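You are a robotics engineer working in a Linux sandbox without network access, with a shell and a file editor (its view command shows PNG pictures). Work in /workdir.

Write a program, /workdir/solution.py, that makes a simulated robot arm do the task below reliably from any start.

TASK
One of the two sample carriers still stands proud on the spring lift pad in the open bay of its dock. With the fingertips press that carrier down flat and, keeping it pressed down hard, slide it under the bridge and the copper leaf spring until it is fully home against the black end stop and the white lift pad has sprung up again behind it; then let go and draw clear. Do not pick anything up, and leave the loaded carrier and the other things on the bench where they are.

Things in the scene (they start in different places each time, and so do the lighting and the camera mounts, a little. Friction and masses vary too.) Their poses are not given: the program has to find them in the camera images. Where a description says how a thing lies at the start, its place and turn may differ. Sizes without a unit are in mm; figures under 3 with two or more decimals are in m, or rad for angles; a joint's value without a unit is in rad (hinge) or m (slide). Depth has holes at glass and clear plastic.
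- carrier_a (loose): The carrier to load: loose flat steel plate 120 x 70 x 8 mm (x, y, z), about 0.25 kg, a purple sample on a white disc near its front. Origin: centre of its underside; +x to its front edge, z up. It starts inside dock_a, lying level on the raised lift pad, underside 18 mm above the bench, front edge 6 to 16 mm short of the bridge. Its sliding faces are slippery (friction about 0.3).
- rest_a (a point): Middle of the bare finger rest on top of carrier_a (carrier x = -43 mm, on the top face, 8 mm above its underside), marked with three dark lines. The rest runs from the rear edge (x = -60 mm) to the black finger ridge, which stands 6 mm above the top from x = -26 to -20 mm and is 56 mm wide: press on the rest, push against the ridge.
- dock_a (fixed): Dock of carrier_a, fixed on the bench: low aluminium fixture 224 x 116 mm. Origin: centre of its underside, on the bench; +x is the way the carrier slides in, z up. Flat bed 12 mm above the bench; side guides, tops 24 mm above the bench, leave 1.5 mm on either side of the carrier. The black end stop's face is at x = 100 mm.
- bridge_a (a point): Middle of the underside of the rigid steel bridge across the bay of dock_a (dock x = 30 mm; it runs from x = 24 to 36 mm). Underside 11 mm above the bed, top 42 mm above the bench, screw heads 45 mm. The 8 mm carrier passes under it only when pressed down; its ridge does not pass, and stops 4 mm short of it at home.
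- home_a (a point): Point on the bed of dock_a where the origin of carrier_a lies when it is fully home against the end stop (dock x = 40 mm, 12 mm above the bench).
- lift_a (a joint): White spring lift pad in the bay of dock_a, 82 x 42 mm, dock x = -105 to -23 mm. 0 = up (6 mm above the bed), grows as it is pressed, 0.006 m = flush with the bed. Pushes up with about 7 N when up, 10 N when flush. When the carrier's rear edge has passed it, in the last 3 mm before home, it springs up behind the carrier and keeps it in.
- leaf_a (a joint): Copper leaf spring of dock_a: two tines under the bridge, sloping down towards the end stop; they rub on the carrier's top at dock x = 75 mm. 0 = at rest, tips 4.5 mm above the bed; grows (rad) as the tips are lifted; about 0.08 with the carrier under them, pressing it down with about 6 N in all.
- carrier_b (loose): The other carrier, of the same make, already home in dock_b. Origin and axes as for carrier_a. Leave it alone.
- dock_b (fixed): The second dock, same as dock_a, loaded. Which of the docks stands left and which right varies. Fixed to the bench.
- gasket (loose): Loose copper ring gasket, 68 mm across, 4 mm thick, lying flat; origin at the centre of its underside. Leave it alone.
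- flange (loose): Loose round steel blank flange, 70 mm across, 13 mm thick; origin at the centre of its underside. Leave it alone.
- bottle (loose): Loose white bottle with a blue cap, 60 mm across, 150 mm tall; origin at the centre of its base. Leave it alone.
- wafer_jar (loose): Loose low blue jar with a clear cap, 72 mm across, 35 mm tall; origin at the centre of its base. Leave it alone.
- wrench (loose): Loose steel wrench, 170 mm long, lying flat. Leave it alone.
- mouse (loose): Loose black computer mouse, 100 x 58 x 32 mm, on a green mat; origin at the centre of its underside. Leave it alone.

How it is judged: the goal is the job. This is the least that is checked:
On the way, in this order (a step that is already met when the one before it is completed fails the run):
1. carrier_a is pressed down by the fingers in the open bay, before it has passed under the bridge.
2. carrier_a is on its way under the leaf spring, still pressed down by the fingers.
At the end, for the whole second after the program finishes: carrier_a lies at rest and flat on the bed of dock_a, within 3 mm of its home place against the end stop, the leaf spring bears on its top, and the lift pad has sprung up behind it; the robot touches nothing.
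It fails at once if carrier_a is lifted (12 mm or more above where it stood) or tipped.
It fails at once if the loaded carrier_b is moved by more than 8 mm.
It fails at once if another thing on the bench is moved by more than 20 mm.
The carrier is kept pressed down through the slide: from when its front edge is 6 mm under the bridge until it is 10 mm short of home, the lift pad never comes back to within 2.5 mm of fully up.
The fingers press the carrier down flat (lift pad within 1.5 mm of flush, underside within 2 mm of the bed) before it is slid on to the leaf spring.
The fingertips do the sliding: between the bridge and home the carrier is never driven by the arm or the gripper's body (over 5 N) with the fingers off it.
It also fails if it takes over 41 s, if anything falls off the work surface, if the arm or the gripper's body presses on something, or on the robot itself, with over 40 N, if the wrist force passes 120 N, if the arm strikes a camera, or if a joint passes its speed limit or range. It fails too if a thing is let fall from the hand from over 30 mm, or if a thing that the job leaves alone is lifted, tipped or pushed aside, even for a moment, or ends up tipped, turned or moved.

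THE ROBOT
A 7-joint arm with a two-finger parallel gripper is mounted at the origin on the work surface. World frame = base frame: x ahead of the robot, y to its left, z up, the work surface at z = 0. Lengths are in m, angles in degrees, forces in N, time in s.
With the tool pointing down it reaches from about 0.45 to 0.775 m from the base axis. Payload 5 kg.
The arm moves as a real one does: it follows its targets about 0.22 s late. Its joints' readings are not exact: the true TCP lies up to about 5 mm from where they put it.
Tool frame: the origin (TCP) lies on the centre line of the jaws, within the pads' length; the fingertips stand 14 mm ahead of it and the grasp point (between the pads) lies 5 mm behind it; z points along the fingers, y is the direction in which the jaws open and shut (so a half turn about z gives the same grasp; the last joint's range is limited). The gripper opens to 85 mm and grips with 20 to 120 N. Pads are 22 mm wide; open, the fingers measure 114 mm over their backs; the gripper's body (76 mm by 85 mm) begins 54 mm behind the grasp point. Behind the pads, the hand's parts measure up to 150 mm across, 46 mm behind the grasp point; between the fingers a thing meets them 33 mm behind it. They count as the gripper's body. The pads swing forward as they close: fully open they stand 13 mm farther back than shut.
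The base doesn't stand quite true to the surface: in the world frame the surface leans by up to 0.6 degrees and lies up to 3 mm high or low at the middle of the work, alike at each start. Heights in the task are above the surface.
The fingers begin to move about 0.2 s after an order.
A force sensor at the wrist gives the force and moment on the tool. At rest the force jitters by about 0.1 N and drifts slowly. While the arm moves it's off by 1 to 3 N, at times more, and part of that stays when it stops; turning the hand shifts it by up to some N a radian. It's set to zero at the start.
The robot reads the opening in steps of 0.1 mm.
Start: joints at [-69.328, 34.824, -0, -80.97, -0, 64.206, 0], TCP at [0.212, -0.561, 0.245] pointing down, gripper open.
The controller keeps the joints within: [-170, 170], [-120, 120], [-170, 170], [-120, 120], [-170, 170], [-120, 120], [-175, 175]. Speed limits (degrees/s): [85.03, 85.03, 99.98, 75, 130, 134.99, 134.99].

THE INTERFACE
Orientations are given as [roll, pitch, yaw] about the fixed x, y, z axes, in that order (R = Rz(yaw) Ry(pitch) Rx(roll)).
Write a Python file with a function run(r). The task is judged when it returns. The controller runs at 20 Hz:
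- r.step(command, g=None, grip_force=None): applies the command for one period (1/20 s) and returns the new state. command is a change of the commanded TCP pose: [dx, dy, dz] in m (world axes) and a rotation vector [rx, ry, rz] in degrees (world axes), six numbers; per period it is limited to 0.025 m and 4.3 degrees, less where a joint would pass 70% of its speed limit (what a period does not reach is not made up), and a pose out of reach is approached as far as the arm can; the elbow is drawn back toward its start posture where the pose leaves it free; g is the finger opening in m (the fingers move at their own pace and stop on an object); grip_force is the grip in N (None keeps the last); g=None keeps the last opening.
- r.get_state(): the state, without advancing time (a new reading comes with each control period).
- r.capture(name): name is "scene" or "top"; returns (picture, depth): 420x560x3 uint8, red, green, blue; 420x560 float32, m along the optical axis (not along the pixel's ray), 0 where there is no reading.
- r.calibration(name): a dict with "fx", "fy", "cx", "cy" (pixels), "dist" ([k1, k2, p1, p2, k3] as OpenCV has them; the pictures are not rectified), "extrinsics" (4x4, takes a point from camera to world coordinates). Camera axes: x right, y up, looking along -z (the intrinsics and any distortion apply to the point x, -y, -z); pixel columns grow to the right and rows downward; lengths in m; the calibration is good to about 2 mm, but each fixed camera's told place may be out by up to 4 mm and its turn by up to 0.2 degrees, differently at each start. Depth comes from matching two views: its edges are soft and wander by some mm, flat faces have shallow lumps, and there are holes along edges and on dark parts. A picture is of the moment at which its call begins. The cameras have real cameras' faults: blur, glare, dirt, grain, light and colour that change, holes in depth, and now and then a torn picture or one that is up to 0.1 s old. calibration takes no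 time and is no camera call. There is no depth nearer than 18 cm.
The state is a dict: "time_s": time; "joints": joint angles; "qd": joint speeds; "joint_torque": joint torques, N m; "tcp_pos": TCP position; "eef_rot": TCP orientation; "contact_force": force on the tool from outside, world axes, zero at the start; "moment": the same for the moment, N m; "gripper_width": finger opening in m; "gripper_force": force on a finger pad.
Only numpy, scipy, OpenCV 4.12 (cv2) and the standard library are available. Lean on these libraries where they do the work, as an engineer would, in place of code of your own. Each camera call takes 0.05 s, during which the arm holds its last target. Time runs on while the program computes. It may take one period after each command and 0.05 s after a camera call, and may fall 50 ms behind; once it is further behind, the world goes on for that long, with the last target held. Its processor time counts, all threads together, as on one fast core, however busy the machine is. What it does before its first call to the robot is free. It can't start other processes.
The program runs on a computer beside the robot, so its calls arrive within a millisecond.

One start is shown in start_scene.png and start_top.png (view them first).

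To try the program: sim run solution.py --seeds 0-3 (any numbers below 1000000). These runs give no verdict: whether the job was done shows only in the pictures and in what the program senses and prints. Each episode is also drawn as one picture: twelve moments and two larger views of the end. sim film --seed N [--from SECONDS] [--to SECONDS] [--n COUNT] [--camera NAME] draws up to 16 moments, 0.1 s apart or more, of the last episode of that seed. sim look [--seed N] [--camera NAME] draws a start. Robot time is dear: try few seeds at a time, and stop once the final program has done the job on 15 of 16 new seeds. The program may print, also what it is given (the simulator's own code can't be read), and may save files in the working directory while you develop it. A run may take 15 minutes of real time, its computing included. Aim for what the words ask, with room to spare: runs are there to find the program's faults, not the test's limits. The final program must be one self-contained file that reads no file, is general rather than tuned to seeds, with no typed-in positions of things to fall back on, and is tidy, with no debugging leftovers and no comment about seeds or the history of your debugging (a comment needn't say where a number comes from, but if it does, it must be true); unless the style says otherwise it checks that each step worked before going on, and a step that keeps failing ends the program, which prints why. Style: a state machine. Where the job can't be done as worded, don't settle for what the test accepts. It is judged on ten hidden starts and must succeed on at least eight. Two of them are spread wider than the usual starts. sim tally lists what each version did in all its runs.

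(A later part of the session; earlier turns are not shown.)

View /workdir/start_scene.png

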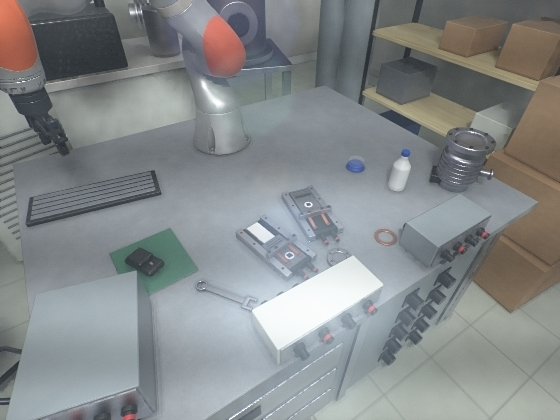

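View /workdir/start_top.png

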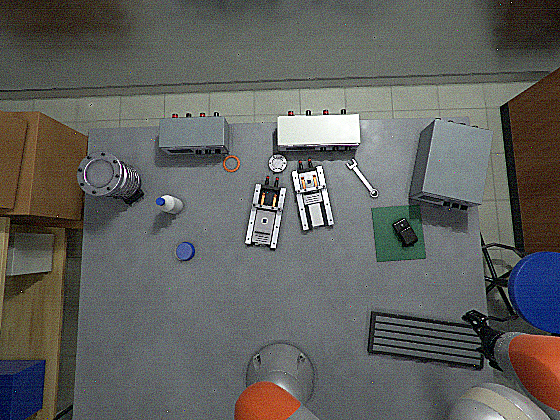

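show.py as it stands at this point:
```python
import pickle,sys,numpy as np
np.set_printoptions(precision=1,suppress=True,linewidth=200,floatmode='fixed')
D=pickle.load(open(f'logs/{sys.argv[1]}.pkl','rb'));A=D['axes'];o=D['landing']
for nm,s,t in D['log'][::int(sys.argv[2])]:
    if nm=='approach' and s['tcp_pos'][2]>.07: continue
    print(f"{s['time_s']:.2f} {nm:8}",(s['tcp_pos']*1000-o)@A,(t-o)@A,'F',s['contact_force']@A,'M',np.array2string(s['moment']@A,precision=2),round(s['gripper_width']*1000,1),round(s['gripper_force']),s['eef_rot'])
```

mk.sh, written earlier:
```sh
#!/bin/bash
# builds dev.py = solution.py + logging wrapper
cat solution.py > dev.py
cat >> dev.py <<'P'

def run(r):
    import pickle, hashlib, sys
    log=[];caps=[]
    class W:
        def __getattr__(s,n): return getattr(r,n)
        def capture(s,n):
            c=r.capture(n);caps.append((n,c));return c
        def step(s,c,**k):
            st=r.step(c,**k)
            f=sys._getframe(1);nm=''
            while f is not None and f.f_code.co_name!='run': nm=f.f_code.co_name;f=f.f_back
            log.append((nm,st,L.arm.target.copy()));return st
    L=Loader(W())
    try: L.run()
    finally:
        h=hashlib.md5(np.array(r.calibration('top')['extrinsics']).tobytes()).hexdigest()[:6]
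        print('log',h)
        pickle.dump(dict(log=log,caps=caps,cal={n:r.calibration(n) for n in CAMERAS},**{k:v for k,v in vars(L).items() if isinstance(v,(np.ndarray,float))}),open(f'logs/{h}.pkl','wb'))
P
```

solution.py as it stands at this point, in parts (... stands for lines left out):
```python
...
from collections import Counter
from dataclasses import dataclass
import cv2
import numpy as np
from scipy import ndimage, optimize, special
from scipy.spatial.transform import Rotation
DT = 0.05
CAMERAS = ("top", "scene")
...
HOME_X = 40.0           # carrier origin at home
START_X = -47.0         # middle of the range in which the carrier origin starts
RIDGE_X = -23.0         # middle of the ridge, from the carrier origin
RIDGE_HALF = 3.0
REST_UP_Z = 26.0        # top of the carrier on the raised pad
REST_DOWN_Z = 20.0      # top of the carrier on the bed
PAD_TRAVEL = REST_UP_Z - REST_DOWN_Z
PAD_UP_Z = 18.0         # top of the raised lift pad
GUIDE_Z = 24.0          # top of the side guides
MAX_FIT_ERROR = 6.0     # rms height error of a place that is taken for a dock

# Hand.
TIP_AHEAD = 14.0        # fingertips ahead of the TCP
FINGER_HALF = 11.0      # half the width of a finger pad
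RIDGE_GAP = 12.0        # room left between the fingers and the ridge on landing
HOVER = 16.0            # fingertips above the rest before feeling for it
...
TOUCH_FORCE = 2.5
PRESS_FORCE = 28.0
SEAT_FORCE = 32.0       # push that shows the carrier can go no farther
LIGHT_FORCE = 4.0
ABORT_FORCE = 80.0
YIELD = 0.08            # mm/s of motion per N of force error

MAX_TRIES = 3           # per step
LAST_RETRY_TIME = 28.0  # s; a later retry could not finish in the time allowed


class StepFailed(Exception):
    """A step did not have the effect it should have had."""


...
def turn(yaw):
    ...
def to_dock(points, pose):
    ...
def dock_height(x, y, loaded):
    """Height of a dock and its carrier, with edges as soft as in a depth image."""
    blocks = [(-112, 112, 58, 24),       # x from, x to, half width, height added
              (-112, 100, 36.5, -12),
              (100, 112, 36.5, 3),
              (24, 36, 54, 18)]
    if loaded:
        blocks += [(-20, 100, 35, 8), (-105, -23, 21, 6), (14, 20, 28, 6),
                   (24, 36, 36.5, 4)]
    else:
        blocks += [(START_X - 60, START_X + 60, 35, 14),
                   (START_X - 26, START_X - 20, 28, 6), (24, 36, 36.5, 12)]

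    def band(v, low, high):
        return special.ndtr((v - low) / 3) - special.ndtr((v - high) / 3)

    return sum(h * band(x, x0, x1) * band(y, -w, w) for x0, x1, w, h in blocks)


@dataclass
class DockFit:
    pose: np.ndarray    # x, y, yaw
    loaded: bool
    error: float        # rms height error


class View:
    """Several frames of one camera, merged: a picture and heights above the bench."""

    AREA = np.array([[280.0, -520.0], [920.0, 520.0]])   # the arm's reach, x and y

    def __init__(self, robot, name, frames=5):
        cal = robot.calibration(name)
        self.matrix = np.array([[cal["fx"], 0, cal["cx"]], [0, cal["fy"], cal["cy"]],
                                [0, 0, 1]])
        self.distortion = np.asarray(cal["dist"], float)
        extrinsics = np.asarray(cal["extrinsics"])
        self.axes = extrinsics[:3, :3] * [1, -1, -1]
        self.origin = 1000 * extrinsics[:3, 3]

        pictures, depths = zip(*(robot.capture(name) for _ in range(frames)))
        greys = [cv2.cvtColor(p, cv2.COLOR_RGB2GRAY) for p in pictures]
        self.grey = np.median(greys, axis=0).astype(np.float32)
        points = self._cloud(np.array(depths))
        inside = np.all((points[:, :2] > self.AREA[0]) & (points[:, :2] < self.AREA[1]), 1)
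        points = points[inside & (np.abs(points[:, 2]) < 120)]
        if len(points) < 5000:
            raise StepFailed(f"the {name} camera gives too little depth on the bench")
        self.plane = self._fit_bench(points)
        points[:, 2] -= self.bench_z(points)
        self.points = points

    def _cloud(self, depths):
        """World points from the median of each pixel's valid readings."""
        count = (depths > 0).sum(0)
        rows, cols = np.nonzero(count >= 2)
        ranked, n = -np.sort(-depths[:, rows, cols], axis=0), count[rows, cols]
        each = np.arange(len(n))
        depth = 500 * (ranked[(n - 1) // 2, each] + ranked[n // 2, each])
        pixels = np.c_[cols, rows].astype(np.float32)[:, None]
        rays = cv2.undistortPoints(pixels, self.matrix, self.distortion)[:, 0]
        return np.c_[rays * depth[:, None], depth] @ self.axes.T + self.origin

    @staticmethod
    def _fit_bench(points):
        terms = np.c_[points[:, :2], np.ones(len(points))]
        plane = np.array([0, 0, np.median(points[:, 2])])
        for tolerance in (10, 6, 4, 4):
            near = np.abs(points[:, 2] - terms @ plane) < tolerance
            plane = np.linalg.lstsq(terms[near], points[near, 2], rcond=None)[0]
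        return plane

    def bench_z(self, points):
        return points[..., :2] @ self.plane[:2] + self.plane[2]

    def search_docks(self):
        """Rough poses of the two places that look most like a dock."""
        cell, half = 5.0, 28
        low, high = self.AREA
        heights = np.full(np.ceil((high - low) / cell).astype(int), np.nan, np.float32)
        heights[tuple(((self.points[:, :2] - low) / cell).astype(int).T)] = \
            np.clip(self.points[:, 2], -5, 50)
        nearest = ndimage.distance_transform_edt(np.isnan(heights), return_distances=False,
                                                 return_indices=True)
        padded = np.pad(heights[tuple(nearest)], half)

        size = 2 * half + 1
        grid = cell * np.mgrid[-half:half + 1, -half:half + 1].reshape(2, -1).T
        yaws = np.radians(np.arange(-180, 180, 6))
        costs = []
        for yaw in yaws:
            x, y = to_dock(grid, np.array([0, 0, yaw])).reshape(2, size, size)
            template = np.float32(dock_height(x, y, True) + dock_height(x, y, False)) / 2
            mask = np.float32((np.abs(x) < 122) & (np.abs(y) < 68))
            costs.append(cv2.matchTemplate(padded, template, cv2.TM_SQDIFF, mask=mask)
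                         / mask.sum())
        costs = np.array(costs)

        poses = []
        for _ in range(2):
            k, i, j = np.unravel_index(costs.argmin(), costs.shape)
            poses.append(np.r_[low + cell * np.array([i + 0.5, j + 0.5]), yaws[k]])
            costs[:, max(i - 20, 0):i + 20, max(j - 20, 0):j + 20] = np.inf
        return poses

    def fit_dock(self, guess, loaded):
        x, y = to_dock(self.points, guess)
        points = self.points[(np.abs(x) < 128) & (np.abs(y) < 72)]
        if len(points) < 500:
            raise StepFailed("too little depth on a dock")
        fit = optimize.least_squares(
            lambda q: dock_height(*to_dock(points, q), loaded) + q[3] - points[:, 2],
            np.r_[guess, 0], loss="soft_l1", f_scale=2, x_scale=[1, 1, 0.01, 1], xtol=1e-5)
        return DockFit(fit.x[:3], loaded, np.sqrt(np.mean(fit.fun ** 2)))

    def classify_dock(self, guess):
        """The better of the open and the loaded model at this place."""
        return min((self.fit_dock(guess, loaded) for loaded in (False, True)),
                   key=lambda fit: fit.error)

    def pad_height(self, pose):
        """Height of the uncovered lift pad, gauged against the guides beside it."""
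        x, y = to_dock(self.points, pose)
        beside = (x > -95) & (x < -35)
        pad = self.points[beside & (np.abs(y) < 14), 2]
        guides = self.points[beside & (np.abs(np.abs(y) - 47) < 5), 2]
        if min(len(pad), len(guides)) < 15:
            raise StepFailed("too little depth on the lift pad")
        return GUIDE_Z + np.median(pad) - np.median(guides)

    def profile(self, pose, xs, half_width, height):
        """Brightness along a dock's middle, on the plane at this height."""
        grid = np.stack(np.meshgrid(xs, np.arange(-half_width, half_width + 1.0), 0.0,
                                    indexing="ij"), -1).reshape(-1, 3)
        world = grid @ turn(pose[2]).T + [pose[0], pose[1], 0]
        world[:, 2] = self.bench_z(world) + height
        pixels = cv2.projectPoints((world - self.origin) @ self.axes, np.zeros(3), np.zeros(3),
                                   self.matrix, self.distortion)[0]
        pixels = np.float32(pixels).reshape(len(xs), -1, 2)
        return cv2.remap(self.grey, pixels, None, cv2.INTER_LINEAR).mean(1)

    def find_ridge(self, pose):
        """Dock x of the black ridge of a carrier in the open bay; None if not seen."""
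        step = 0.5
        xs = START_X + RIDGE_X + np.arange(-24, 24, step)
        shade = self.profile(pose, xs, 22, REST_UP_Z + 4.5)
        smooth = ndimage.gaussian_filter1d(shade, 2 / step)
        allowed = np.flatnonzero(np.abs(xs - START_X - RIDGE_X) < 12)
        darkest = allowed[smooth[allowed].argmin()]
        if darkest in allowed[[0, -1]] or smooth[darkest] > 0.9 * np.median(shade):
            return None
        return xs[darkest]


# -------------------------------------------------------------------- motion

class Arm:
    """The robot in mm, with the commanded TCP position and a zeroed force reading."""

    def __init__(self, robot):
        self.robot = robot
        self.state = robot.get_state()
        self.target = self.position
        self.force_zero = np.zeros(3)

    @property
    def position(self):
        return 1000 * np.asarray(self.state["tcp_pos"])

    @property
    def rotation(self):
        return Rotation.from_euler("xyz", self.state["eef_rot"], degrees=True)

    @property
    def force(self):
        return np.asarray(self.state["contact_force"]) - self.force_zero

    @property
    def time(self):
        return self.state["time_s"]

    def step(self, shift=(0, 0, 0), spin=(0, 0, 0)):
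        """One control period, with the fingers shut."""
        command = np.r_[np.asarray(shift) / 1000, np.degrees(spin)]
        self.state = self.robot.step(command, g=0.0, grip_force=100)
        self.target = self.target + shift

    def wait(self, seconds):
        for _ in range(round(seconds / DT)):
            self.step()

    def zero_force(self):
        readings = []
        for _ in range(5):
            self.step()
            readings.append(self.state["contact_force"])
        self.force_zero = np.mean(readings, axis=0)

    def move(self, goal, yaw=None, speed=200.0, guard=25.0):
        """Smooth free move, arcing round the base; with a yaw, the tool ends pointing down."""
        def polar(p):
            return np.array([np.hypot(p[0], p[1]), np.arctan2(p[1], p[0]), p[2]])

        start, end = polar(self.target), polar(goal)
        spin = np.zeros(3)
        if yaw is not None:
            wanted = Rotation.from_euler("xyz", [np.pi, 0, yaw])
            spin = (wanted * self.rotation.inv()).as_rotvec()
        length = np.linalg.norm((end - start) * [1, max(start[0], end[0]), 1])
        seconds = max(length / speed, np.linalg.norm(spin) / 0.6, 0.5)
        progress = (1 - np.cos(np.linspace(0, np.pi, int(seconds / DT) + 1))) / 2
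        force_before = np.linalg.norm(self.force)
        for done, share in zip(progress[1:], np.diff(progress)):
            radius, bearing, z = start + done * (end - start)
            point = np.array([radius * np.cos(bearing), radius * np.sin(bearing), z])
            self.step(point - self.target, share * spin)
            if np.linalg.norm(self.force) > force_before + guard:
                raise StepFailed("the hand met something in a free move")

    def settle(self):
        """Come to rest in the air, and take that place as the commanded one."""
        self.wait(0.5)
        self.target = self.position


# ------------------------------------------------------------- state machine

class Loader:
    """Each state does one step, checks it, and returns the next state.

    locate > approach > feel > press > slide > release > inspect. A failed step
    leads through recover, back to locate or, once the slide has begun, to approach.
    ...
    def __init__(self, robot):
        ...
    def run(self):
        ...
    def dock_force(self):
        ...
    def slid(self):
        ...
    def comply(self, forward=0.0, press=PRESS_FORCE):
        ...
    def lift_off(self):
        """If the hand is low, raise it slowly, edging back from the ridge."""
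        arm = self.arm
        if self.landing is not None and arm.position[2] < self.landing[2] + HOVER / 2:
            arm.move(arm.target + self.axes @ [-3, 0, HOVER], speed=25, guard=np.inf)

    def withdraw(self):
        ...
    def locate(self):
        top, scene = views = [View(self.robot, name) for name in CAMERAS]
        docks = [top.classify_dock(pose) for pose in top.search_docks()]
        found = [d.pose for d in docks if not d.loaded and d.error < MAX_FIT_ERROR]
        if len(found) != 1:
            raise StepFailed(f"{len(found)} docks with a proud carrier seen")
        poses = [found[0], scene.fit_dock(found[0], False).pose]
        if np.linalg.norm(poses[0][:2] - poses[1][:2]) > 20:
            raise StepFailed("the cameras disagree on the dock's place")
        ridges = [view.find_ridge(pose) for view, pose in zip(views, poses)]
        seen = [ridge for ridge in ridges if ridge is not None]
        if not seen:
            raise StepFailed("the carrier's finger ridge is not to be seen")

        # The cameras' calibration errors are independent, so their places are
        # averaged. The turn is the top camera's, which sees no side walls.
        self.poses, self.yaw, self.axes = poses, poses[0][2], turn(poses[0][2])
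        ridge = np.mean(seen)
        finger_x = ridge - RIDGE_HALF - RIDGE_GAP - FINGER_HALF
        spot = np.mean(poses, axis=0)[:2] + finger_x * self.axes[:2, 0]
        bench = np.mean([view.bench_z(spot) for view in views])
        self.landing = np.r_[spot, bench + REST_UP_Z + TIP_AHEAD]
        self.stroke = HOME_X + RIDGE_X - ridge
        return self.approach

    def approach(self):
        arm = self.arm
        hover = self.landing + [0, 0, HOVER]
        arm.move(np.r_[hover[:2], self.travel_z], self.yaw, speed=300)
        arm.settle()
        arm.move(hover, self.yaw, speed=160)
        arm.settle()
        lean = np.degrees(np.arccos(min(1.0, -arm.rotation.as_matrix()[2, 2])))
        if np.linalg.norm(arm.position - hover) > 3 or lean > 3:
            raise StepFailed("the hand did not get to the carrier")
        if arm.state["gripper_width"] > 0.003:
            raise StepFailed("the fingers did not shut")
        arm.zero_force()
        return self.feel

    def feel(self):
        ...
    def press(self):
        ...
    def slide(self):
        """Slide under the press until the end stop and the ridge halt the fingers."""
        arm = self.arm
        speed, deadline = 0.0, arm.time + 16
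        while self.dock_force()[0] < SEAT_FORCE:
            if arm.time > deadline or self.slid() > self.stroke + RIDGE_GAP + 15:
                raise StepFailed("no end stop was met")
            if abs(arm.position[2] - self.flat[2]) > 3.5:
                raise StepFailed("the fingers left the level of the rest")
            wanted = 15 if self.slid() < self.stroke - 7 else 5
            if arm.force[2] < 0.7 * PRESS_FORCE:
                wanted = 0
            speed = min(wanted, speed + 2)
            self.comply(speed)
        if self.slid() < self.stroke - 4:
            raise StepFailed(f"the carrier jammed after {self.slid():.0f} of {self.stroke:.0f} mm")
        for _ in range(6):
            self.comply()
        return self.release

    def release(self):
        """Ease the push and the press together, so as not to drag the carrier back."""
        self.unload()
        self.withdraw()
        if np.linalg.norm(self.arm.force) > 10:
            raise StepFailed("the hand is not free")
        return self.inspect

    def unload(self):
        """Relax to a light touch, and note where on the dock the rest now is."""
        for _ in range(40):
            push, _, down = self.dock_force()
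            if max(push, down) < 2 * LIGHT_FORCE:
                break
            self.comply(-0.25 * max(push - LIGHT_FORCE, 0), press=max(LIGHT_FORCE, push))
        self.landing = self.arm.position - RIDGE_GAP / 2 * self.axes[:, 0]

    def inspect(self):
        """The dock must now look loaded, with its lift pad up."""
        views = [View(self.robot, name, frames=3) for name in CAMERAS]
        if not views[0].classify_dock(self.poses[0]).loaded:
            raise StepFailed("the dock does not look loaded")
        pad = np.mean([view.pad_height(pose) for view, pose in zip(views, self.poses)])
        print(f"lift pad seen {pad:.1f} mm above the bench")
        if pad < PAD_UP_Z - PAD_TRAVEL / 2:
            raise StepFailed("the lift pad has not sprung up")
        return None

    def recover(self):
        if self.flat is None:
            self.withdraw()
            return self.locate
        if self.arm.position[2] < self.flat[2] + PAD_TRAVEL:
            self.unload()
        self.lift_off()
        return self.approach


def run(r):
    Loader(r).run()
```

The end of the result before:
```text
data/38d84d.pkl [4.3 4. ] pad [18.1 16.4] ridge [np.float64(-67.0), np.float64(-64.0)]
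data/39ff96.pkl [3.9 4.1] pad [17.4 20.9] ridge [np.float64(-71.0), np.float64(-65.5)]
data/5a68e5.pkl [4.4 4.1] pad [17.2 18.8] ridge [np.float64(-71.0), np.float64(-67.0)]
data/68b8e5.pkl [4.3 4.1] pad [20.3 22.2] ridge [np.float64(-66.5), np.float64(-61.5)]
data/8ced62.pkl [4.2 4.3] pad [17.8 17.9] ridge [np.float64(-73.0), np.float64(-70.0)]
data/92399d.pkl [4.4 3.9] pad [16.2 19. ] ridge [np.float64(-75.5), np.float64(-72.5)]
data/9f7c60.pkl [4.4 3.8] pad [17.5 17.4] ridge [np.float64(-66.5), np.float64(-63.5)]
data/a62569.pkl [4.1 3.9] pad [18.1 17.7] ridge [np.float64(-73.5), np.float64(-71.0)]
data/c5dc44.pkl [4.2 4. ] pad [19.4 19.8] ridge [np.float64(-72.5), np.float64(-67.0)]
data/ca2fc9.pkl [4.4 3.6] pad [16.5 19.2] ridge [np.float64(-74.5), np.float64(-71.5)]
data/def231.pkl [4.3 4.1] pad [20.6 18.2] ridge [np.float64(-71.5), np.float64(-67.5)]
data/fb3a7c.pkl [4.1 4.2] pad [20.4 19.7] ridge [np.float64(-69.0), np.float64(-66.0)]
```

```bash
cd /workdir; sed -i 's/self.stroke = HOME_X + RIDGE_X - ridge$/self.stroke = HOME_X + RIDGE_X - seen[0]/; s/\[-3, 0, HOVER\]/[-6, 0, HOVER]/' solution.py
cat > summ.py <<'E'
import pickle,sys,numpy as np,glob,os
np.set_printoptions(precision=1,suppress=True,linewidth=200,floatmode='fixed')
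for f in sorted(glob.glob('logs/*.pkl'),key=os.path.getmtime)[-int(sys.argv[1]):]:
    D=pickle.load(open(f,'rb'));A=D['axes'];L=D['log']
    if 'flat' not in D: print(f,'no flat');continue
    nm=np.array([l[0] for l in L]);P=np.array([(l[1]['tcp_pos']*1000-D['flat'])@A for l in L]);F=np.array([l[1]['contact_force']@A for l in L]);F-=F[nm=='approach'][-5:].mean(0)
    s=nm=='slide';hov=P[nm=='approach'][-1,2];mid=s&(P[:,0]<D['stroke']-5);rel=nm=='release'
    print(f[5:11],f"r={np.hypot(*D['flat'][:2]):.0f} yaw={np.degrees(D['yaw']):.0f} dz={D['touch_z']-D['flat'][2]-hov+16:.1f} sink={D['touch_z']-D['flat'][2]:.1f} stroke={D['stroke']:.1f} gap={P[s,0].max()-D['stroke']:.1f} ylat={P[s,1][-1]:.1f} zend={P[s,2][-1]:.1f} Fz=[{F[mid,2].min():.0f},{F[mid,2].max():.0f}] pressmax={F[nm=='press',2].max():.0f} Fx={-F[mid,0].min():.0f} Fy={abs(F[s,1]).max():.1f} relFz={F[rel,2].min():.1f} relFx={F[rel,0].max():.1f} T={L[-1][1]['time_s']:.1f}")
E
./mk.sh; sim run dev.py --seeds 1-4; python3 summ.py 4; python3 show.py 92399d 2 | grep -E "press|release" | head -70
```

```text
seed 1: ran (25.36 s, 0.66 s of it while the program computed)
  peaks (forces smoothed over 0.04 s; joint_speed as a share of its limit): {'wrist_N': 56.4, 'joint_speed': 0.44}
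  printed:
    lift pad seen 16.7 mm above the bench
    the carrier is home and the lift pad is up behind it
    log 92399d
seed 2: ran (26.76 s, 0.61 s of it while the program computed)
  peaks (forces smoothed over 0.04 s; joint_speed as a share of its limit): {'wrist_N': 55.72, 'joint_speed': 0.47}
  printed:
    lift pad seen 19.0 mm above the bench
    the carrier is home and the lift pad is up behind it
    log fb3a7c
seed 3: ran (25.45 s, 0.6 s of it while the program computed)
  peaks (forces smoothed over 0.04 s; joint_speed as a share of its limit): {'wrist_N': 56.71, 'joint_speed': 0.44}
  printed:
    lift pad seen 18.0 mm above the bench
    the carrier is home and the lift pad is up behind it
    log ca2fc9
seed 4: ran (26.28 s, 0.53 s of it while the program computed)
  peaks (forces smoothed over 0.04 s; joint_speed as a share of its limit): {'wrist_N': 55.73, 'joint_speed': 0.47}
  printed:
    lift pad seen 18.2 mm above the bench
    the carrier is home and the lift pad is up behind it
    log 39ff96
seed 1 drawn, picture: /workdir/pics/film_17_1.png
seed 2 drawn, picture: /workdir/pics/film_17_2.png
seed 3 drawn, picture: /workdir/pics/film_17_3.png
seed 4 drawn, picture: /workdir/pics/film_17_4.png
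4 run
ca2fc9 r=566 yaw=3 dz=0.5 sink=6.2 stroke=92.0 gap=11.6 ylat=-0.2 zend=-0.2 Fz=[26,31] pressmax=29 Fx=13 Fy=2.4 relFz=-2.4 relFx=1.1 T=23.8
92399d r=575 yaw=15 dz=3.3 sink=5.9 stroke=92.5 gap=11.0 ylat=0.0 zend=-0.2 Fz=[25,32] pressmax=28 Fx=16 Fy=3.2 relFz=-2.7 relFx=1.8 T=23.5
39ff96 r=479 yaw=-15 dz=-0.7 sink=5.9 stroke=88.0 gap=15.1 ylat=-0.0 zend=-0.2 Fz=[26,36] pressmax=31 Fx=17 Fy=2.8 relFz=-2.7 relFx=1.4 T=24.5
fb3a7c r=607 yaw=-14 dz=0.1 sink=6.1 stroke=86.0 gap=12.6 ylat=0.2 zend=-0.2 Fz=[26,30] pressmax=27 Fx=13 Fy=3.8 relFz=-2.0 relFx=1.3 T=24.9
7.59 press    [-96.6  -0.0   5.3] [-96.7   0.0   4.3] F [-1.0  1.8  5.2] M [0.16 0.27 0.02] 0.0 3 [180.0   0.0  15.4]
7.69 press    [-96.7  -0.0   4.7] [-96.7   0.0   3.9] F [-0.9  1.7  5.4] M [0.17 0.30 0.02] 0.0 3 [180.0   0.0  15.4]
7.79 press    [-96.7  -0.0   4.1] [-96.7   0.0   3.5] F [-1.0  1.7  6.0] M [0.18 0.31 0.02] 0.0 3 [180.0   0.0  15.4]
7.89 press    [-96.7  -0.0   3.7] [-96.7   0.0   3.1] F [-0.9  1.8  6.0] M [0.19 0.33 0.02] 0.0 3 [-180.0    0.0   15.4]
7.99 press    [-96.7  -0.0   3.3] [-96.7   0.0   2.7] F [-0.8  1.8  6.7] M [0.19 0.35 0.01] 0.0 3 [-180.0    0.0   15.4]
8.09 press    [-96.7  -0.0   2.9] [-96.7   0.0   2.3] F [-1.1  1.8  6.8] M [0.21 0.37 0.03] 0.0 3 [-180.0    0.0   15.4]
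8.19 press    [-96.7  -0.0   2.5] [-96.7   0.0   1.9] F [-1.1  2.2  6.7] M [0.22 0.38 0.02] 0.0 3 [-180.0    0.0   15.4]
8.29 press    [-96.7  -0.0   2.1] [-96.7   0.0   1.5] F [-1.3  2.2  7.1] M [0.22 0.39 0.02] 0.0 3 [-180.0    0.0   15.4]
8.39 press    [-96.7  -0.0   1.7] [-96.7   0.0   1.1] F [-1.3  1.9  7.2] M [0.22 0.41 0.02] 0.0 3 [-180.0    0.0   15.4]
8.49 press    [-96.7  -0.0   1.3] [-96.7   0.0   0.8] F [-1.2  2.1  7.2] M [0.23 0.42 0.02] 0.0 4 [-180.0    0.0   15.4]
8.59 press    [-96.7  -0.0   1.0] [-96.7   0.0   0.7] F [-1.5  2.1  7.5] M [0.23 0.43 0.02] 0.0 4 [-180.0    0.0   15.4]
8.69 press    [-96.7  -0.0   0.8] [-96.7   0.0   0.5] F [-1.7  2.1  7.5] M [0.23 0.44 0.02] 0.0 4 [-180.0    0.0   15.4]
8.79 press    [-96.7  -0.0   0.6] [-96.7   0.0   0.3] F [-1.5  2.3  7.7] M [0.22 0.44 0.03] 0.0 4 [-180.0    0.0   15.4]
8.89 press    [-96.7  -0.0   0.4] [-96.7   0.0   0.2] F [-1.7  1.9  7.8] M [0.22 0.46 0.02] 0.0 4 [-180.0    0.0   15.4]
8.99 press    [-96.7  -0.0   0.3] [-96.7   0.1   0.0] F [-2.4  2.6 11.5] M [0.31 0.63 0.02] 0.0 6 [180.0   0.0  15.4]
9.09 press    [-96.7  -0.0   0.2] [-96.7   0.1  -0.1] F [-3.7  3.2 16.5] M [0.45 0.90 0.02] 0.0 8 [180.0   0.0  15.4]
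9.19 press    [-96.6  -0.0   0.2] [-96.7   0.1  -0.2] F [-4.7  3.7 21.1] M [0.59 1.14 0.03] 0.0 10 [180.0   0.0  15.4]
9.29 press    [-96.6  -0.0   0.1] [-96.7   0.1  -0.3] F [-5.7  4.4 24.4] M [0.68 1.34 0.02] 0.0 12 [180.0   0.0  15.4]
9.39 press    [-96.6  -0.0   0.1] [-96.7   0.1  -0.3] F [-6.2  4.4 26.7] M [0.72 1.47 0.02] 0.0 13 [180.0   0.0  15.4]
9.49 press    [-96.6  -0.0   0.1] [-96.7   0.1  -0.4] F [-6.6  4.5 28.2] M [0.74 1.56 0.02] 0.0 14 [180.0   0.0  15.4]
19.29 release  [ 6.9  0.0 -0.1] [ 9.0  0.6 -0.2] F [-37.0   1.2  36.8] M [0.12 8.12 0.01] -0.0 28 [-179.9    0.4   15.4]
19.39 release  [ 6.8 -0.1 -0.1] [ 8.1  0.6 -0.2] F [-32.2  -0.3  32.0] M [-0.19  7.08  0.00] -0.0 26 [-180.0    0.3   15.4]
19.49 release  [ 6.6 -0.1 -0.1] [ 7.4  0.6 -0.2] F [-25.2  -1.0  26.6] M [-0.34  5.58 -0.01] -0.0 22 [-180.0    0.3   15.4]
19.59 release  [ 6.5 -0.0 -0.1] [ 6.8  0.5 -0.2] F [-18.2  -1.7  21.0] M [-0.49  4.02 -0.01] -0.0 19 [-180.0    0.2   15.4]
19.69 release  [ 6.3 -0.0 -0.1] [ 6.3  0.5 -0.2] F [-12.2  -2.3  16.5] M [-0.63  2.70 -0.02] -0.0 17 [180.0   0.1  15.4]
19.79 release  [ 6.2 -0.0 -0.0] [ 6.1  0.5 -0.1] F [-7.5 -2.7 12.5] M [-0.70  1.76 -0.02] -0.0 14 [180.0   0.1  15.4]
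19.89 release  [ 6.1 -0.0 -0.0] [ 5.9  0.5 -0.1] F [-4.5 -2.6  9.9] M [-0.72  1.08 -0.01] -0.0 12 [180.0   0.0  15.4]
19.99 release  [ 6.0 -0.0 -0.0] [ 5.9  0.4 -0.1] F [-2.9 -2.6  8.4] M [-0.70  0.72 -0.01] -0.0 10 [180.0  -0.0  15.4]
20.09 release  [6.0 0.0 0.0] [ 5.9  0.4 -0.0] F [-1.9 -2.4  7.2] M [-0.66  0.56 -0.02] -0.0 9 [180.0  -0.0  15.4]
20.19 release  [5.9 0.0 0.1] [5.5 0.4 0.9] F [-1.4 -1.9  3.3] M [-0.54  0.38  0.00] 0.0 5 [180.0  -0.0  15.4]
20.29 release  [5.5 0.4 0.6] [4.6 0.4 3.4] F [ 0.6  1.0 -0.6] M [ 0.01 -0.01  0.02] 0.0 0 [180.0   0.0  15.4]
20.39 release  [4.9 0.4 2.4] [3.3 0.4 7.0] F [ 0.9  0.9 -0.2] M [ 0.01 -0.01  0.02] 0.0 0 [-180.0    0.0   15.4]
20.49 release  [3.8 0.4 5.2] [ 1.8  0.4 10.8] F [ 0.8  0.9 -0.4] M [ 0.01 -0.01  0.02] 0.0 0 [-180.0    0.0   15.4]
20.59 release  [2.6 0.4 8.6] [ 0.6  0.4 14.0] F [0.5 0.5 0.1] M [ 0.01 -0.01  0.02] 0.0 0 [180.0  -0.0  15.4]
20.69 release  [ 1.5  0.4 11.7] [-0.0  0.4 15.7] F [0.3 0.8 0.5] M [ 0.01 -0.01  0.01] 0.0 0 [180.0  -0.0  15.4]
20.79 release  [ 0.6  0.4 14.0] [-0.1  0.4 17.9] F [0.4 1.1 0.3] M [ 0.00 -0.00  0.02] 0.0 0 [180.0  -0.0  15.4]
20.89 release  [ 0.1  0.4 17.8] [-0.1  0.4 32.6] F [-0.0  0.4 -1.8] M [0.01 0.00 0.02] 0.0 0 [-180.0    0.0   15.4]
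20.99 release  [-0.1  0.5 28.7] [-0.1  0.4 59.4] F [ 0.7  1.2 -2.5] M [ 0.01 -0.00  0.02] 0.0 0 [-180.0    0.0   15.4]
21.09 release  [ 0.1  0.3 49.3] [-0.1  0.4 93.8] F [ 0.5  0.6 -1.9] M [ 0.01 -0.01  0.02] 0.0 0 [-180.0    0.0   15.4]
21.19 release  [ 0.4  0.1 77.7] [ -0.1   0.4 129.7] F [ 0.3  1.4 -1.9] M [ 0.01 -0.01  0.02] 0.0 0 [-180.0    0.0   15.4]
21.29 release  [  0.8  -0.1 110.0] [ -0.1   0.4 161.0] F [ 1.4  1.3 -0.0] M [ 0.01 -0.01  0.02] 0.0 0 [-180.0    0.0   15.4]
21.39 release  [  0.9  -0.2 140.7] [ -0.1   0.4 182.2] F [0.1 1.0 1.3] M [ 0.01 -0.02  0.03] 0.0 0 [180.0  -0.0  15.4]
21.49 release  [  0.8  -0.1 164.9] [ -0.1   0.4 189.7] F [0.5 1.0 1.6] M [ 0.01 -0.01  0.03] 0.0 0 [180.0  -0.0  15.4]
21.59 release  [  0.3  -0.3 179.0] [ -2.2  -3.5 189.7] F [0.8 1.5 1.6] M [ 0.04 -0.02  0.02] 0.0 0 [180.0  -0.0  15.4]
21.69 release  [ -1.7  -3.3 185.3] [ -8.6 -14.9 189.7] F [1.3 2.4 1.1] M [ 0.07 -0.04  0.01] 0.0 0 [180.0  -0.0  15.5]
21.79 release  [ -6.6 -11.7 187.9] [-19.5 -33.2 189.7] F [1.7 2.7 0.4] M [ 0.08 -0.05  0.03] 0.0 0 [-180.0   -0.0   15.5]
21.89 release  [-15.2 -26.3 188.9] [-35.0 -57.3 189.7] F [0.5 1.8 0.3] M [ 0.08 -0.06  0.02] 0.0 0 [-180.0   -0.0   15.5]
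21.99 release  [-28.0 -46.8 189.3] [-55.4 -85.6 189.7] F [1.3 2.0 0.4] M [ 0.07 -0.06  0.02] 0.0 0 [-180.0   -0.0   15.5]
22.09 release  [-45.4 -72.1 189.4] [ -80.4 -116.6  189.7] F [2.3 2.2 0.3] M [ 0.05 -0.06  0.03] 0.0 0 [-180.0   -0.0   15.5]
22.19 release  [ -67.4 -101.0  189.5] [-109.6 -148.4  189.7] F [ 1.7  1.8 -0.4] M [ 0.02 -0.06  0.02] 0.0 0 [-180.0   -0.0   15.5]
22.29 release  [ -93.7 -131.6  189.5] [-142.1 -179.4  189.7] F [1.9 1.4 0.1] M [ 0.01 -0.04  0.02] 0.0 0 [-180.0   -0.0   15.4]
22.39 release  [-123.7 -162.4  189.5] [-176.6 -208.1  189.7] F [ 1.4  1.1 -0.1] M [-0.01 -0.04  0.03] 0.0 0 [180.0  -0.0  15.4]
22.49 release  [-156.4 -191.8  189.5] [-211.6 -233.4  189.7] F [ 0.3 -0.3  1.1] M [-0.03 -0.02  0.03] 0.0 0 [180.0  -0.0  15.4]
22.59 release  [-190.3 -218.5  189.5] [-245.3 -254.7  189.7] F [1.8 0.8 0.9] M [-0.04 -0.01  0.02] 0.0 0 [180.0  -0.0  15.4]
22.69 release  [-224.0 -241.6  189.5] [-275.8 -271.6  189.7] F [ 0.7 -1.1  1.0] M [-0.03  0.02  0.02] 0.0 0 [180.0   0.0  15.4]
22.79 release  [-255.6 -260.7  189.5] [-301.4 -284.3  189.7] F [-0.4  0.5 -0.0] M [-0.04  0.04  0.02] 0.0 0 [180.0   0.0  15.4]
22.89 release  [-283.4 -275.5  189.5] [-320.9 -292.9  189.7] F [ 0.4  0.4 -0.2] M [-0.04  0.05  0.02] 0.0 0 [180.0   0.0  15.4]
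22.99 release  [-305.8 -286.3  189.5] [-333.0 -298.0  189.7] F [0.0 0.3 0.5] M [-0.04  0.06  0.02] 0.0 0 [180.0   0.0  15.4]
23.09 release  [-321.7 -293.3  189.5] [-337.1 -299.6  189.7] F [-0.8  1.1 -0.7] M [-0.04  0.08  0.02] 0.0 0 [180.0   0.0  15.4]
23.19 release  [-330.6 -297.0  189.5] [-337.1 -299.6  189.7] F [ 0.1  0.6 -0.0] M [-0.02  0.05  0.03] 0.0 0 [180.0   0.0  15.4]
23.29 release  [-334.5 -298.6  189.5] [-337.1 -299.6  189.7] F [0.4 0.8 0.4] M [-0.01  0.02  0.02] 0.0 0 [180.0   0.0  15.4]
23.39 release  [-336.1 -299.2  189.5] [-337.1 -299.6  189.7] F [0.4 0.9 0.1] M [0.00 0.01 0.02] 0.0 0 [180.0   0.0  15.4]
23.49 release  [-336.7 -299.5  189.5] [-337.1 -299.6  189.7] F [0.7 0.8 0.1] M [ 0.01 -0.00  0.02] 0.0 0 [180.0  -0.0  15.4]
```

View /workdir/pics/film_17_4.png

```bash
cd /workdir; python3 show.py 39ff96 1 | grep -E "slide" | tail -60 | cut -c1-130
```

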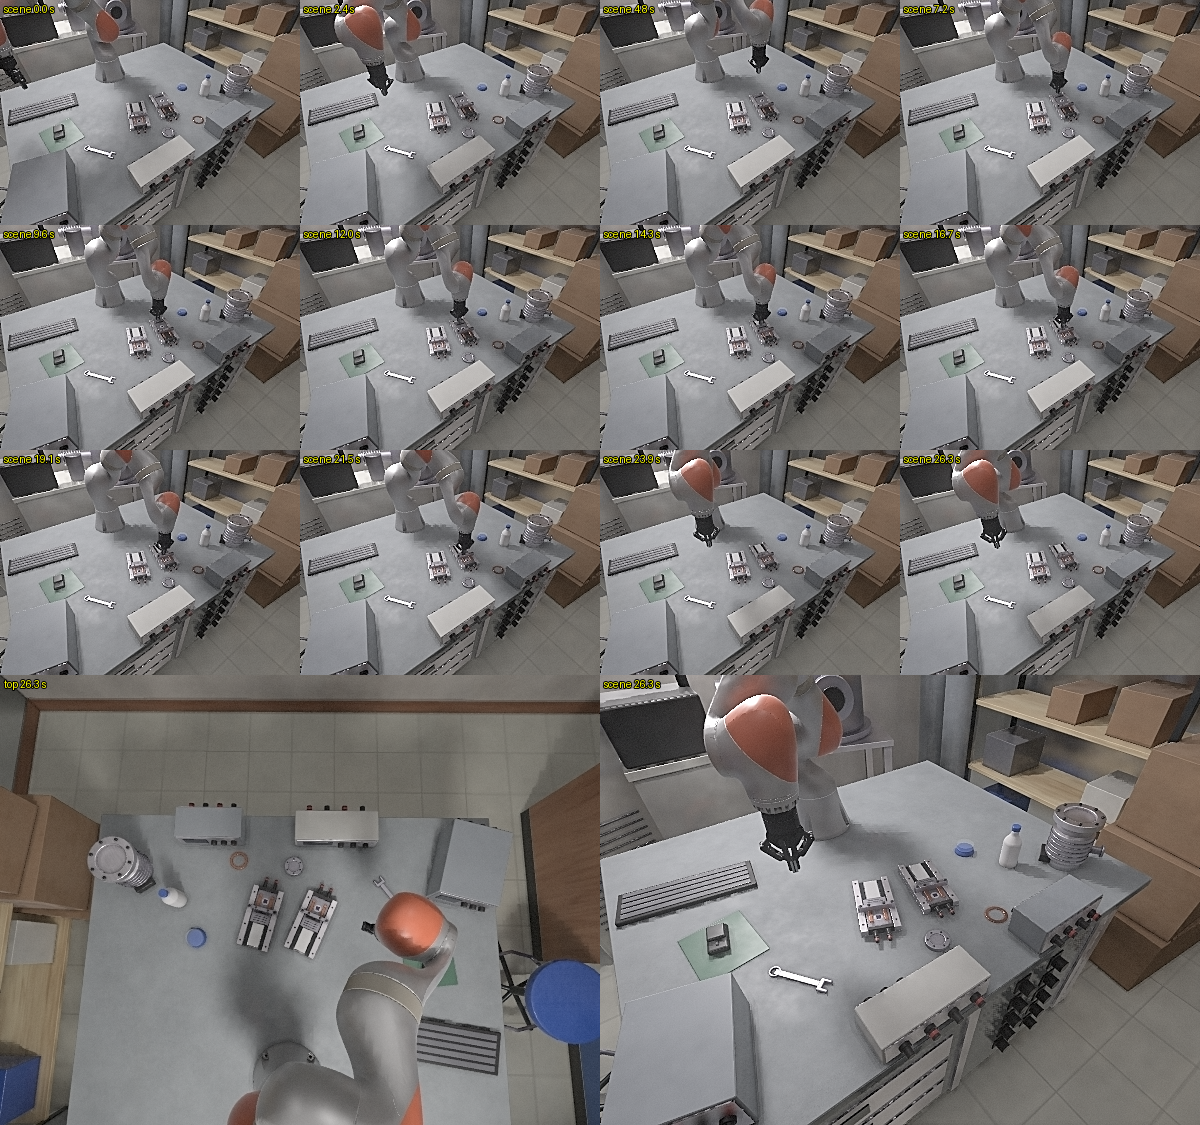

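```text
17.59 slide    [-5.8 -0.0 -0.1] [-4.1 -0.2 -0.2] F [-18.3   0.5  30.2] M [ 0.04  4.14 -0.01] -0.0 15 [180.0   0.1 -15.1]
17.64 slide    [-5.5 -0.0 -0.1] [-3.9 -0.2 -0.2] F [-12.2   0.1  25.3] M [-0.01  3.07 -0.00] -0.0 13 [180.0   0.1 -15.1]
17.69 slide    [-5.1 -0.0 -0.1] [-3.6 -0.2 -0.2] F [-12.0   0.6  25.6] M [-0.01  2.82 -0.01] -0.0 13 [180.0   0.1 -15.1]
17.74 slide    [-4.9 -0.0 -0.1] [-3.4 -0.2 -0.2] F [-15.9   0.5  28.2] M [ 0.07  3.66 -0.00] -0.0 14 [180.0   0.1 -15.1]
17.79 slide    [-4.8 -0.0 -0.1] [-3.1 -0.2 -0.2] F [-12.3   0.9  27.3] M [-0.05  3.20 -0.01] -0.0 14 [180.0   0.1 -15.1]
17.84 slide    [-4.4 -0.0 -0.1] [-2.9 -0.2 -0.2] F [-14.8  -0.5  26.8] M [-0.05  3.05 -0.01] -0.0 13 [180.0   0.1 -15.1]
17.89 slide    [-4.2 -0.0 -0.1] [-2.6 -0.2 -0.2] F [-16.1   0.7  28.5] M [ 0.05  3.69 -0.01] -0.0 14 [180.0   0.1 -15.1]
17.94 slide    [-4.1 -0.0 -0.1] [-2.4 -0.2 -0.3] F [-18.5   0.4  30.6] M [ 0.02  4.18 -0.01] -0.0 15 [180.0   0.1 -15.1]
17.99 slide    [-3.8  0.0 -0.1] [-2.1 -0.2 -0.3] F [-12.7  -0.1  25.9] M [-0.08  2.90 -0.01] -0.0 13 [180.0   0.1 -15.1]
18.04 slide    [-3.4 -0.0 -0.1] [-1.9 -0.2 -0.2] F [-16.0   0.3  27.8] M [ 0.08  3.65 -0.01] -0.0 14 [180.0   0.1 -15.1]
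18.09 slide    [-3.3 -0.0 -0.1] [-1.6 -0.2 -0.2] F [-17.9   0.2  30.2] M [ 0.02  4.09 -0.01] -0.0 15 [180.0   0.1 -15.1]
18.14 slide    [-3.0  0.0 -0.1] [-1.4 -0.2 -0.2] F [-12.1  -0.4  26.1] M [-0.08  2.85 -0.01] -0.0 13 [180.0   0.1 -15.1]
18.19 slide    [-2.6 -0.0 -0.1] [-1.1 -0.2 -0.2] F [-15.8   0.1  27.1] M [ 0.10  3.57 -0.01] -0.0 14 [180.0   0.1 -15.1]
18.24 slide    [-2.5 -0.0 -0.1] [-0.9 -0.2 -0.2] F [-17.6  -0.0  29.8] M [ 0.03  4.02 -0.01] -0.0 15 [180.0   0.1 -15.1]
18.29 slide    [-2.3  0.0 -0.1] [-0.6 -0.2 -0.3] F [-12.3  -0.3  25.7] M [-0.08  2.87 -0.00] -0.0 13 [180.0   0.1 -15.1]
18.34 slide    [-1.8 -0.0 -0.1] [-0.4 -0.2 -0.2] F [-14.7   0.3  26.4] M [0.11 3.50 0.00] -0.0 13 [180.0   0.1 -15.1]
18.39 slide    [-1.8 -0.0 -0.1] [-0.1 -0.2 -0.3] F [-17.2  -0.0  29.5] M [ 0.03  3.97 -0.01] -0.0 15 [180.0   0.1 -15.1]
18.44 slide    [-1.6  0.0 -0.1] [ 0.1 -0.2 -0.3] F [-12.4  -0.8  27.3] M [-0.10  2.97  0.00] -0.0 13 [180.0   0.1 -15.1]
18.49 slide    [-1.1  0.0 -0.1] [ 0.4 -0.2 -0.3] F [-14.0  -0.1  25.7] M [ 0.07  3.29 -0.01] -0.0 13 [180.0   0.1 -15.1]
18.54 slide    [-1.0 -0.0 -0.1] [ 0.6 -0.2 -0.3] F [-17.3   0.4  29.4] M [ 0.04  3.93 -0.01] -0.0 15 [180.0   0.1 -15.1]
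18.59 slide    [-0.8  0.0 -0.1] [ 0.9 -0.2 -0.3] F [-12.9  -0.6  26.1] M [-0.06  2.88 -0.00] -0.0 13 [180.0   0.1 -15.1]
18.64 slide    [-0.3 -0.0 -0.1] [ 1.1 -0.2 -0.3] F [-15.6   0.3  26.8] M [ 0.13  3.58 -0.01] -0.0 13 [180.0   0.1 -15.1]
18.69 slide    [-0.3  0.0 -0.1] [ 1.4 -0.2 -0.3] F [-17.9   0.1  29.9] M [ 0.04  4.04 -0.01] -0.0 15 [180.0   0.1 -15.1]
18.74 slide    [-0.1  0.0 -0.1] [ 1.6 -0.2 -0.3] F [-13.1  -0.5  26.9] M [-0.09  2.95  0.00] -0.0 13 [180.0   0.1 -15.1]
18.79 slide    [ 0.4  0.0 -0.1] [ 1.9 -0.2 -0.3] F [-14.8   0.2  26.4] M [ 0.08  3.41 -0.01] -0.0 13 [180.0   0.1 -15.1]
18.84 slide    [ 0.5  0.0 -0.1] [ 2.1 -0.2 -0.3] F [-17.7   0.3  29.7] M [ 0.05  3.97 -0.02] -0.0 15 [180.0   0.1 -15.1]
18.89 slide    [ 0.7  0.0 -0.1] [ 2.4 -0.2 -0.3] F [-13.1  -0.8  26.3] M [-0.05  2.90 -0.00] -0.0 13 [180.0   0.1 -15.1]
18.94 slide    [ 1.2 -0.0 -0.1] [ 2.6 -0.2 -0.3] F [-15.9   0.1  27.5] M [ 0.11  3.58 -0.00] -0.0 14 [180.0   0.1 -15.1]
18.99 slide    [ 1.2 -0.0 -0.1] [ 2.9 -0.3 -0.3] F [-17.9   0.1  30.4] M [ 0.05  4.06 -0.01] -0.0 15 [180.0   0.1 -15.1]
19.04 slide    [ 1.5  0.0 -0.1] [ 3.1 -0.3 -0.3] F [-12.1  -0.1  26.0] M [-0.02  3.01 -0.00] -0.0 13 [180.0   0.1 -15.1]
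19.09 slide    [ 1.9 -0.0 -0.1] [ 3.4 -0.3 -0.3] F [-16.3   0.5  27.9] M [ 0.10  3.71 -0.00] -0.0 14 [180.0   0.1 -15.1]
19.14 slide    [ 1.9 -0.0 -0.1] [ 3.6 -0.3 -0.3] F [-18.3   0.3  30.2] M [ 0.05  4.14 -0.01] -0.0 15 [180.0   0.1 -15.1]
19.19 slide    [ 2.3  0.0 -0.1] [ 3.9 -0.3 -0.3] F [-12.0   0.3  25.3] M [ 0.00  3.05 -0.00] -0.0 13 [180.0   0.1 -15.1]
19.24 slide    [ 2.6 -0.0 -0.1] [ 4.1 -0.3 -0.3] F [-16.1   0.4  27.5] M [ 0.12  3.61 -0.01] -0.0 14 [180.0   0.1 -15.1]
19.29 slide    [ 2.7 -0.0 -0.1] [ 4.4 -0.3 -0.3] F [-17.9   0.3  29.8] M [ 0.06  4.08 -0.01] -0.0 15 [180.0   0.1 -15.1]
19.34 slide    [ 3.1  0.0 -0.1] [ 4.6 -0.2 -0.3] F [-13.0  -0.2  25.7] M [-0.03  2.86 -0.00] -0.0 13 [180.0   0.1 -15.1]
19.39 slide    [ 3.4 -0.0 -0.1] [ 4.9 -0.2 -0.3] F [-16.3   0.5  28.5] M [ 0.08  3.70 -0.01] -0.0 14 [180.0   0.1 -15.1]
19.44 slide    [ 3.4 -0.0 -0.1] [ 5.1 -0.3 -0.3] F [-18.8   0.2  30.5] M [ 0.05  4.19 -0.01] -0.0 15 [180.0   0.1 -15.1]
19.49 slide    [ 3.8  0.0 -0.1] [ 5.4 -0.2 -0.3] F [-12.3  -0.2  25.3] M [-0.02  2.76 -0.01] -0.0 13 [180.0   0.1 -15.1]
19.54 slide    [ 4.1 -0.0 -0.1] [ 5.6 -0.2 -0.3] F [-16.6   0.6  28.7] M [ 0.09  3.76 -0.00] -0.0 14 [180.0   0.1 -15.1]
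19.59 slide    [ 4.1 -0.0 -0.1] [ 5.9 -0.3 -0.3] F [-19.6   0.4  30.8] M [ 0.04  4.16 -0.02] -0.0 15 [180.0   0.1 -15.1]
19.64 slide    [ 4.6  0.0 -0.1] [ 6.1 -0.2 -0.3] F [-11.5   0.5  24.5] M [ 0.01  2.75 -0.01] -0.0 12 [180.0   0.1 -15.1]
19.69 slide    [ 4.8 -0.0 -0.1] [ 6.4 -0.2 -0.3] F [-16.5   0.3  28.6] M [ 0.08  3.71 -0.01] -0.0 14 [180.0   0.1 -15.1]
19.74 slide    [ 5.0  0.0 -0.1] [ 6.6 -0.2 -0.3] F [-12.7  -0.2  26.4] M [-0.08  2.85 -0.02] -0.0 13 [180.0   0.1 -15.1]
19.79 slide    [ 5.4 -0.0 -0.1] [ 6.9 -0.2 -0.3] F [-12.2   0.7  25.1] M [ 0.08  3.00 -0.00] -0.0 13 [180.0   0.1 -15.1]
19.84 slide    [ 5.5 -0.0 -0.1] [ 7.1 -0.2 -0.3] F [-17.2   0.4  29.0] M [ 0.05  3.86 -0.01] -0.0 14 [180.0   0.1 -15.1]
19.89 slide    [ 5.7  0.0 -0.1] [ 7.4 -0.2 -0.3] F [-12.1   0.1  25.9] M [-0.05  2.89 -0.01] -0.0 13 [180.0   0.1 -15.1]
19.94 slide    [ 6.0 -0.0 -0.1] [ 7.6 -0.2 -0.3] F [-17.6   0.7  29.5] M [0.07 3.92 0.00] -0.0 16 [180.0   0.1 -15.1]
19.99 slide    [ 6.1 -0.0 -0.1] [ 7.9 -0.2 -0.3] F [-19.9   0.3  31.8] M [0.02 4.45 0.00] -0.0 17 [180.0   0.1 -15.1]
20.04 slide    [ 6.1 -0.0 -0.2] [ 8.1 -0.2 -0.3] F [-22.4   0.3  33.9] M [-0.01  4.99 -0.01] -0.0 18 [180.0   0.2 -15.1]
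20.09 slide    [ 6.2 -0.0 -0.2] [ 8.4 -0.2 -0.3] F [-21.6  -0.0  34.4] M [-0.12  5.00 -0.01] -0.0 21 [180.0   0.2 -15.1]
20.14 slide    [ 6.3 -0.0 -0.2] [ 8.6 -0.2 -0.2] F [-26.7   0.3  37.5] M [-0.05  5.88 -0.02] -0.0 22 [180.0   0.2 -15.1]
20.19 slide    [ 6.4 -0.0 -0.2] [ 8.9 -0.2 -0.2] F [-29.3   0.0  39.2] M [-0.06  6.40 -0.02] -0.0 23 [179.9   0.2 -15.1]
20.24 slide    [ 6.4 -0.0 -0.2] [ 9.1 -0.2 -0.2] F [-31.6  -0.1  40.5] M [-0.08  6.90 -0.03] -0.0 24 [179.9   0.3 -15.1]
20.29 slide    [ 6.5 -0.0 -0.2] [ 9.4 -0.2 -0.1] F [-33.7  -0.1  42.0] M [-0.09  7.40 -0.03] -0.0 25 [179.9   0.3 -15.1]
20.34 slide    [ 6.5 -0.0 -0.2] [ 9.4 -0.2 -0.1] F [-35.6  -0.2  42.8] M [-0.10  7.80 -0.03] -0.0 25 [179.9   0.3 -15.1]
20.39 slide    [ 6.6 -0.0 -0.2] [ 9.4 -0.2 -0.0] F [-34.2   0.3  41.0] M [-0.10  7.72 -0.03] -0.0 27 [179.9   0.3 -15.1]
20.44 slide    [ 6.7 -0.0 -0.2] [ 9.4 -0.2  0.0] F [-36.5   0.4  41.5] M [-0.05  7.99 -0.04] -0.0 28 [179.9   0.4 -15.1]
20.49 slide    [ 6.7 -0.0 -0.1] [ 9.4 -0.2  0.1] F [-36.8   0.4  40.3] M [-0.01  8.04 -0.04] -0.0 27 [179.9   0.4 -15.1]
20.54 slide    [ 6.7 -0.0 -0.1] [ 9.4 -0.2  0.1] F [-36.7   0.4  38.9] M [ 0.03  8.03 -0.04] -0.0 27 [179.9   0.4 -15.1]
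```

```bash
cd /workdir; python3 - <<'E'
s=open('solution.py').read()
def rep(a,b):
    global s
    assert s.count(a)==1,a
    s=s.replace(a,b)
rep("MAX_FIT_ERROR = 6.0","MAX_FIT_ERROR = 8.0")
rep("LAST_RETRY_TIME = 28.0","LAST_RETRY_TIME = 26.0")
rep('''leads through recover, back to locate or, once the slide has begun, to approach.''','''leads to recover, which chooses the state to go on from.''')
rep('''        hover = self.landing + [0, 0, HOVER]
''','''        hover = self.landing + [0, 0, HOVER if self.flat is None else HOVER / 2]
''')
rep("wanted = 15 if","wanted = 18 if")
a=s.index("    def release(self):");b=s.index("    def inspect(self):")
s=s[:a]+'''    def release(self):
        """Ease the push and the press together, so as not to drag the carrier back."""
        arm = self.arm
        for _ in range(40):
            push, _, down = self.dock_force()
            if max(push, down) < 2 * LIGHT_FORCE:
                break
            self.comply(-0.25 * max(push - LIGHT_FORCE, 0), press=max(LIGHT_FORCE, push))
        self.landing = arm.position - RIDGE_GAP / 3 * self.axes[:, 0]
        self.withdraw()
        if np.linalg.norm(arm.force) > 10:
            raise StepFailed("the hand is not free")
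        return self.inspect

'''+s[b:]
a=s.index("    def recover(self):");b=s.index("def run(r):")
s=s[:a]+'''    def recover(self):
        """Start afresh before the slide; during it, ease the push but keep the press."""
        if self.flat is None:
            self.withdraw()
            return self.locate
        if abs(self.arm.position[2] - self.flat[2]) < 2:
            for _ in range(20):
                self.comply(-0.25 * max(self.dock_force()[0], 0))
            return self.press
        self.lift_off()
        return self.approach


'''+s[b:]
open('solution.py','w').write(s)
E
./mk.sh
inject(){ cp dev.py $1; cat >> $1 <<P

_loc,_sl,_in,_pr=Loader.locate,Loader.slid,Loader.inspect,Loader.press
once=set()
def locate(s):
    n=_loc(s); s.landing=s.landing+s.axes@np.array($2); s.axes=turn(s.yaw+$4); return n
def slid(s):
    v=_sl(s)
    if '$3'=='jam' and v>50 and not once: once.add(1); raise StepFailed('injected jam')
    return v
def inspect(s):
    n=_in(s)
    if '$3'=='insp' and not once: once.add(1); raise StepFailed('injected')
    return n
def press(s):
    if '$3'=='press' and not once: once.add(1); raise StepFailed('injected')
    return _pr(s)
Loader.locate,Loader.slid,Loader.inspect,Loader.press=locate,slid,inspect,press
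P
}
inject f1.py "[-8,8,0]" jam 0.03; inject f2.py "[8,-8,0]" insp 0; inject f3.py "[0,0,0]" press 0
sim run f1.py --seeds 9; sim run f2.py --seeds 5; sim run f3.py --seeds 7; python3 summ.py 3
```

```text
seed 9: ran (26.43 s, 0.63 s of it while the program computed)
  peaks (forces smoothed over 0.04 s; joint_speed as a share of its limit): {'wrist_N': 54.37, 'joint_speed': 0.49}
  printed:
    slide failed: injected jam
    lift pad seen 18.0 mm above the bench
    the carrier is home and the lift pad is up behind it
    log 5a68e5
seed 9 drawn, picture: /workdir/pics/film_18_9.png
1 run
seed 5: ran (35.17 s, 0.97 s of it while the program computed)
  peaks (forces smoothed over 0.04 s; joint_speed as a share of its limit): {'wrist_N': 58.29, 'joint_speed': 0.46}
  printed:
    lift pad seen 18.1 mm above the bench
    inspect failed: injected
    lift pad seen 19.0 mm above the bench
    the carrier is home and the lift pad is up behind it
    log 68b8e5
seed 5 drawn, picture: /workdir/pics/film_19_5.png
1 run
seed 7: ran (33.77 s, 1.02 s of it while the program computed)
  peaks (forces smoothed over 0.04 s; joint_speed as a share of its limit): {'wrist_N': 57.63, 'joint_speed': 0.52}
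  printed:
    press failed: injected
    lift pad seen 18.5 mm above the bench
    the carrier is home and the lift pad is up behind it
    log c5dc44
seed 7 drawn, picture: /workdir/pics/film_20_7.png
1 run
5a68e5 r=455 yaw=9 dz=2.5 sink=6.1 stroke=88.0 gap=17.2 ylat=0.0 zend=-0.3 Fz=[25,38] pressmax=32 Fx=15 Fy=3.5 relFz=-2.1 relFx=1.4 T=24.6
68b8e5 r=564 yaw=-8 dz=8.0 sink=0.0 stroke=83.5 gap=2.5 ylat=0.2 zend=-0.2 Fz=[26,32] pressmax=30 Fx=13 Fy=1.7 relFz=-3.2 relFx=2.5 T=33.3
c5dc44 r=528 yaw=-9 dz=-1.5 sink=5.9 stroke=89.0 gap=12.0 ylat=-0.0 zend=-0.2 Fz=[26,33] pressmax=30 Fx=15 Fy=1.4 relFz=-2.2 relFx=1.7 T=32.0
```

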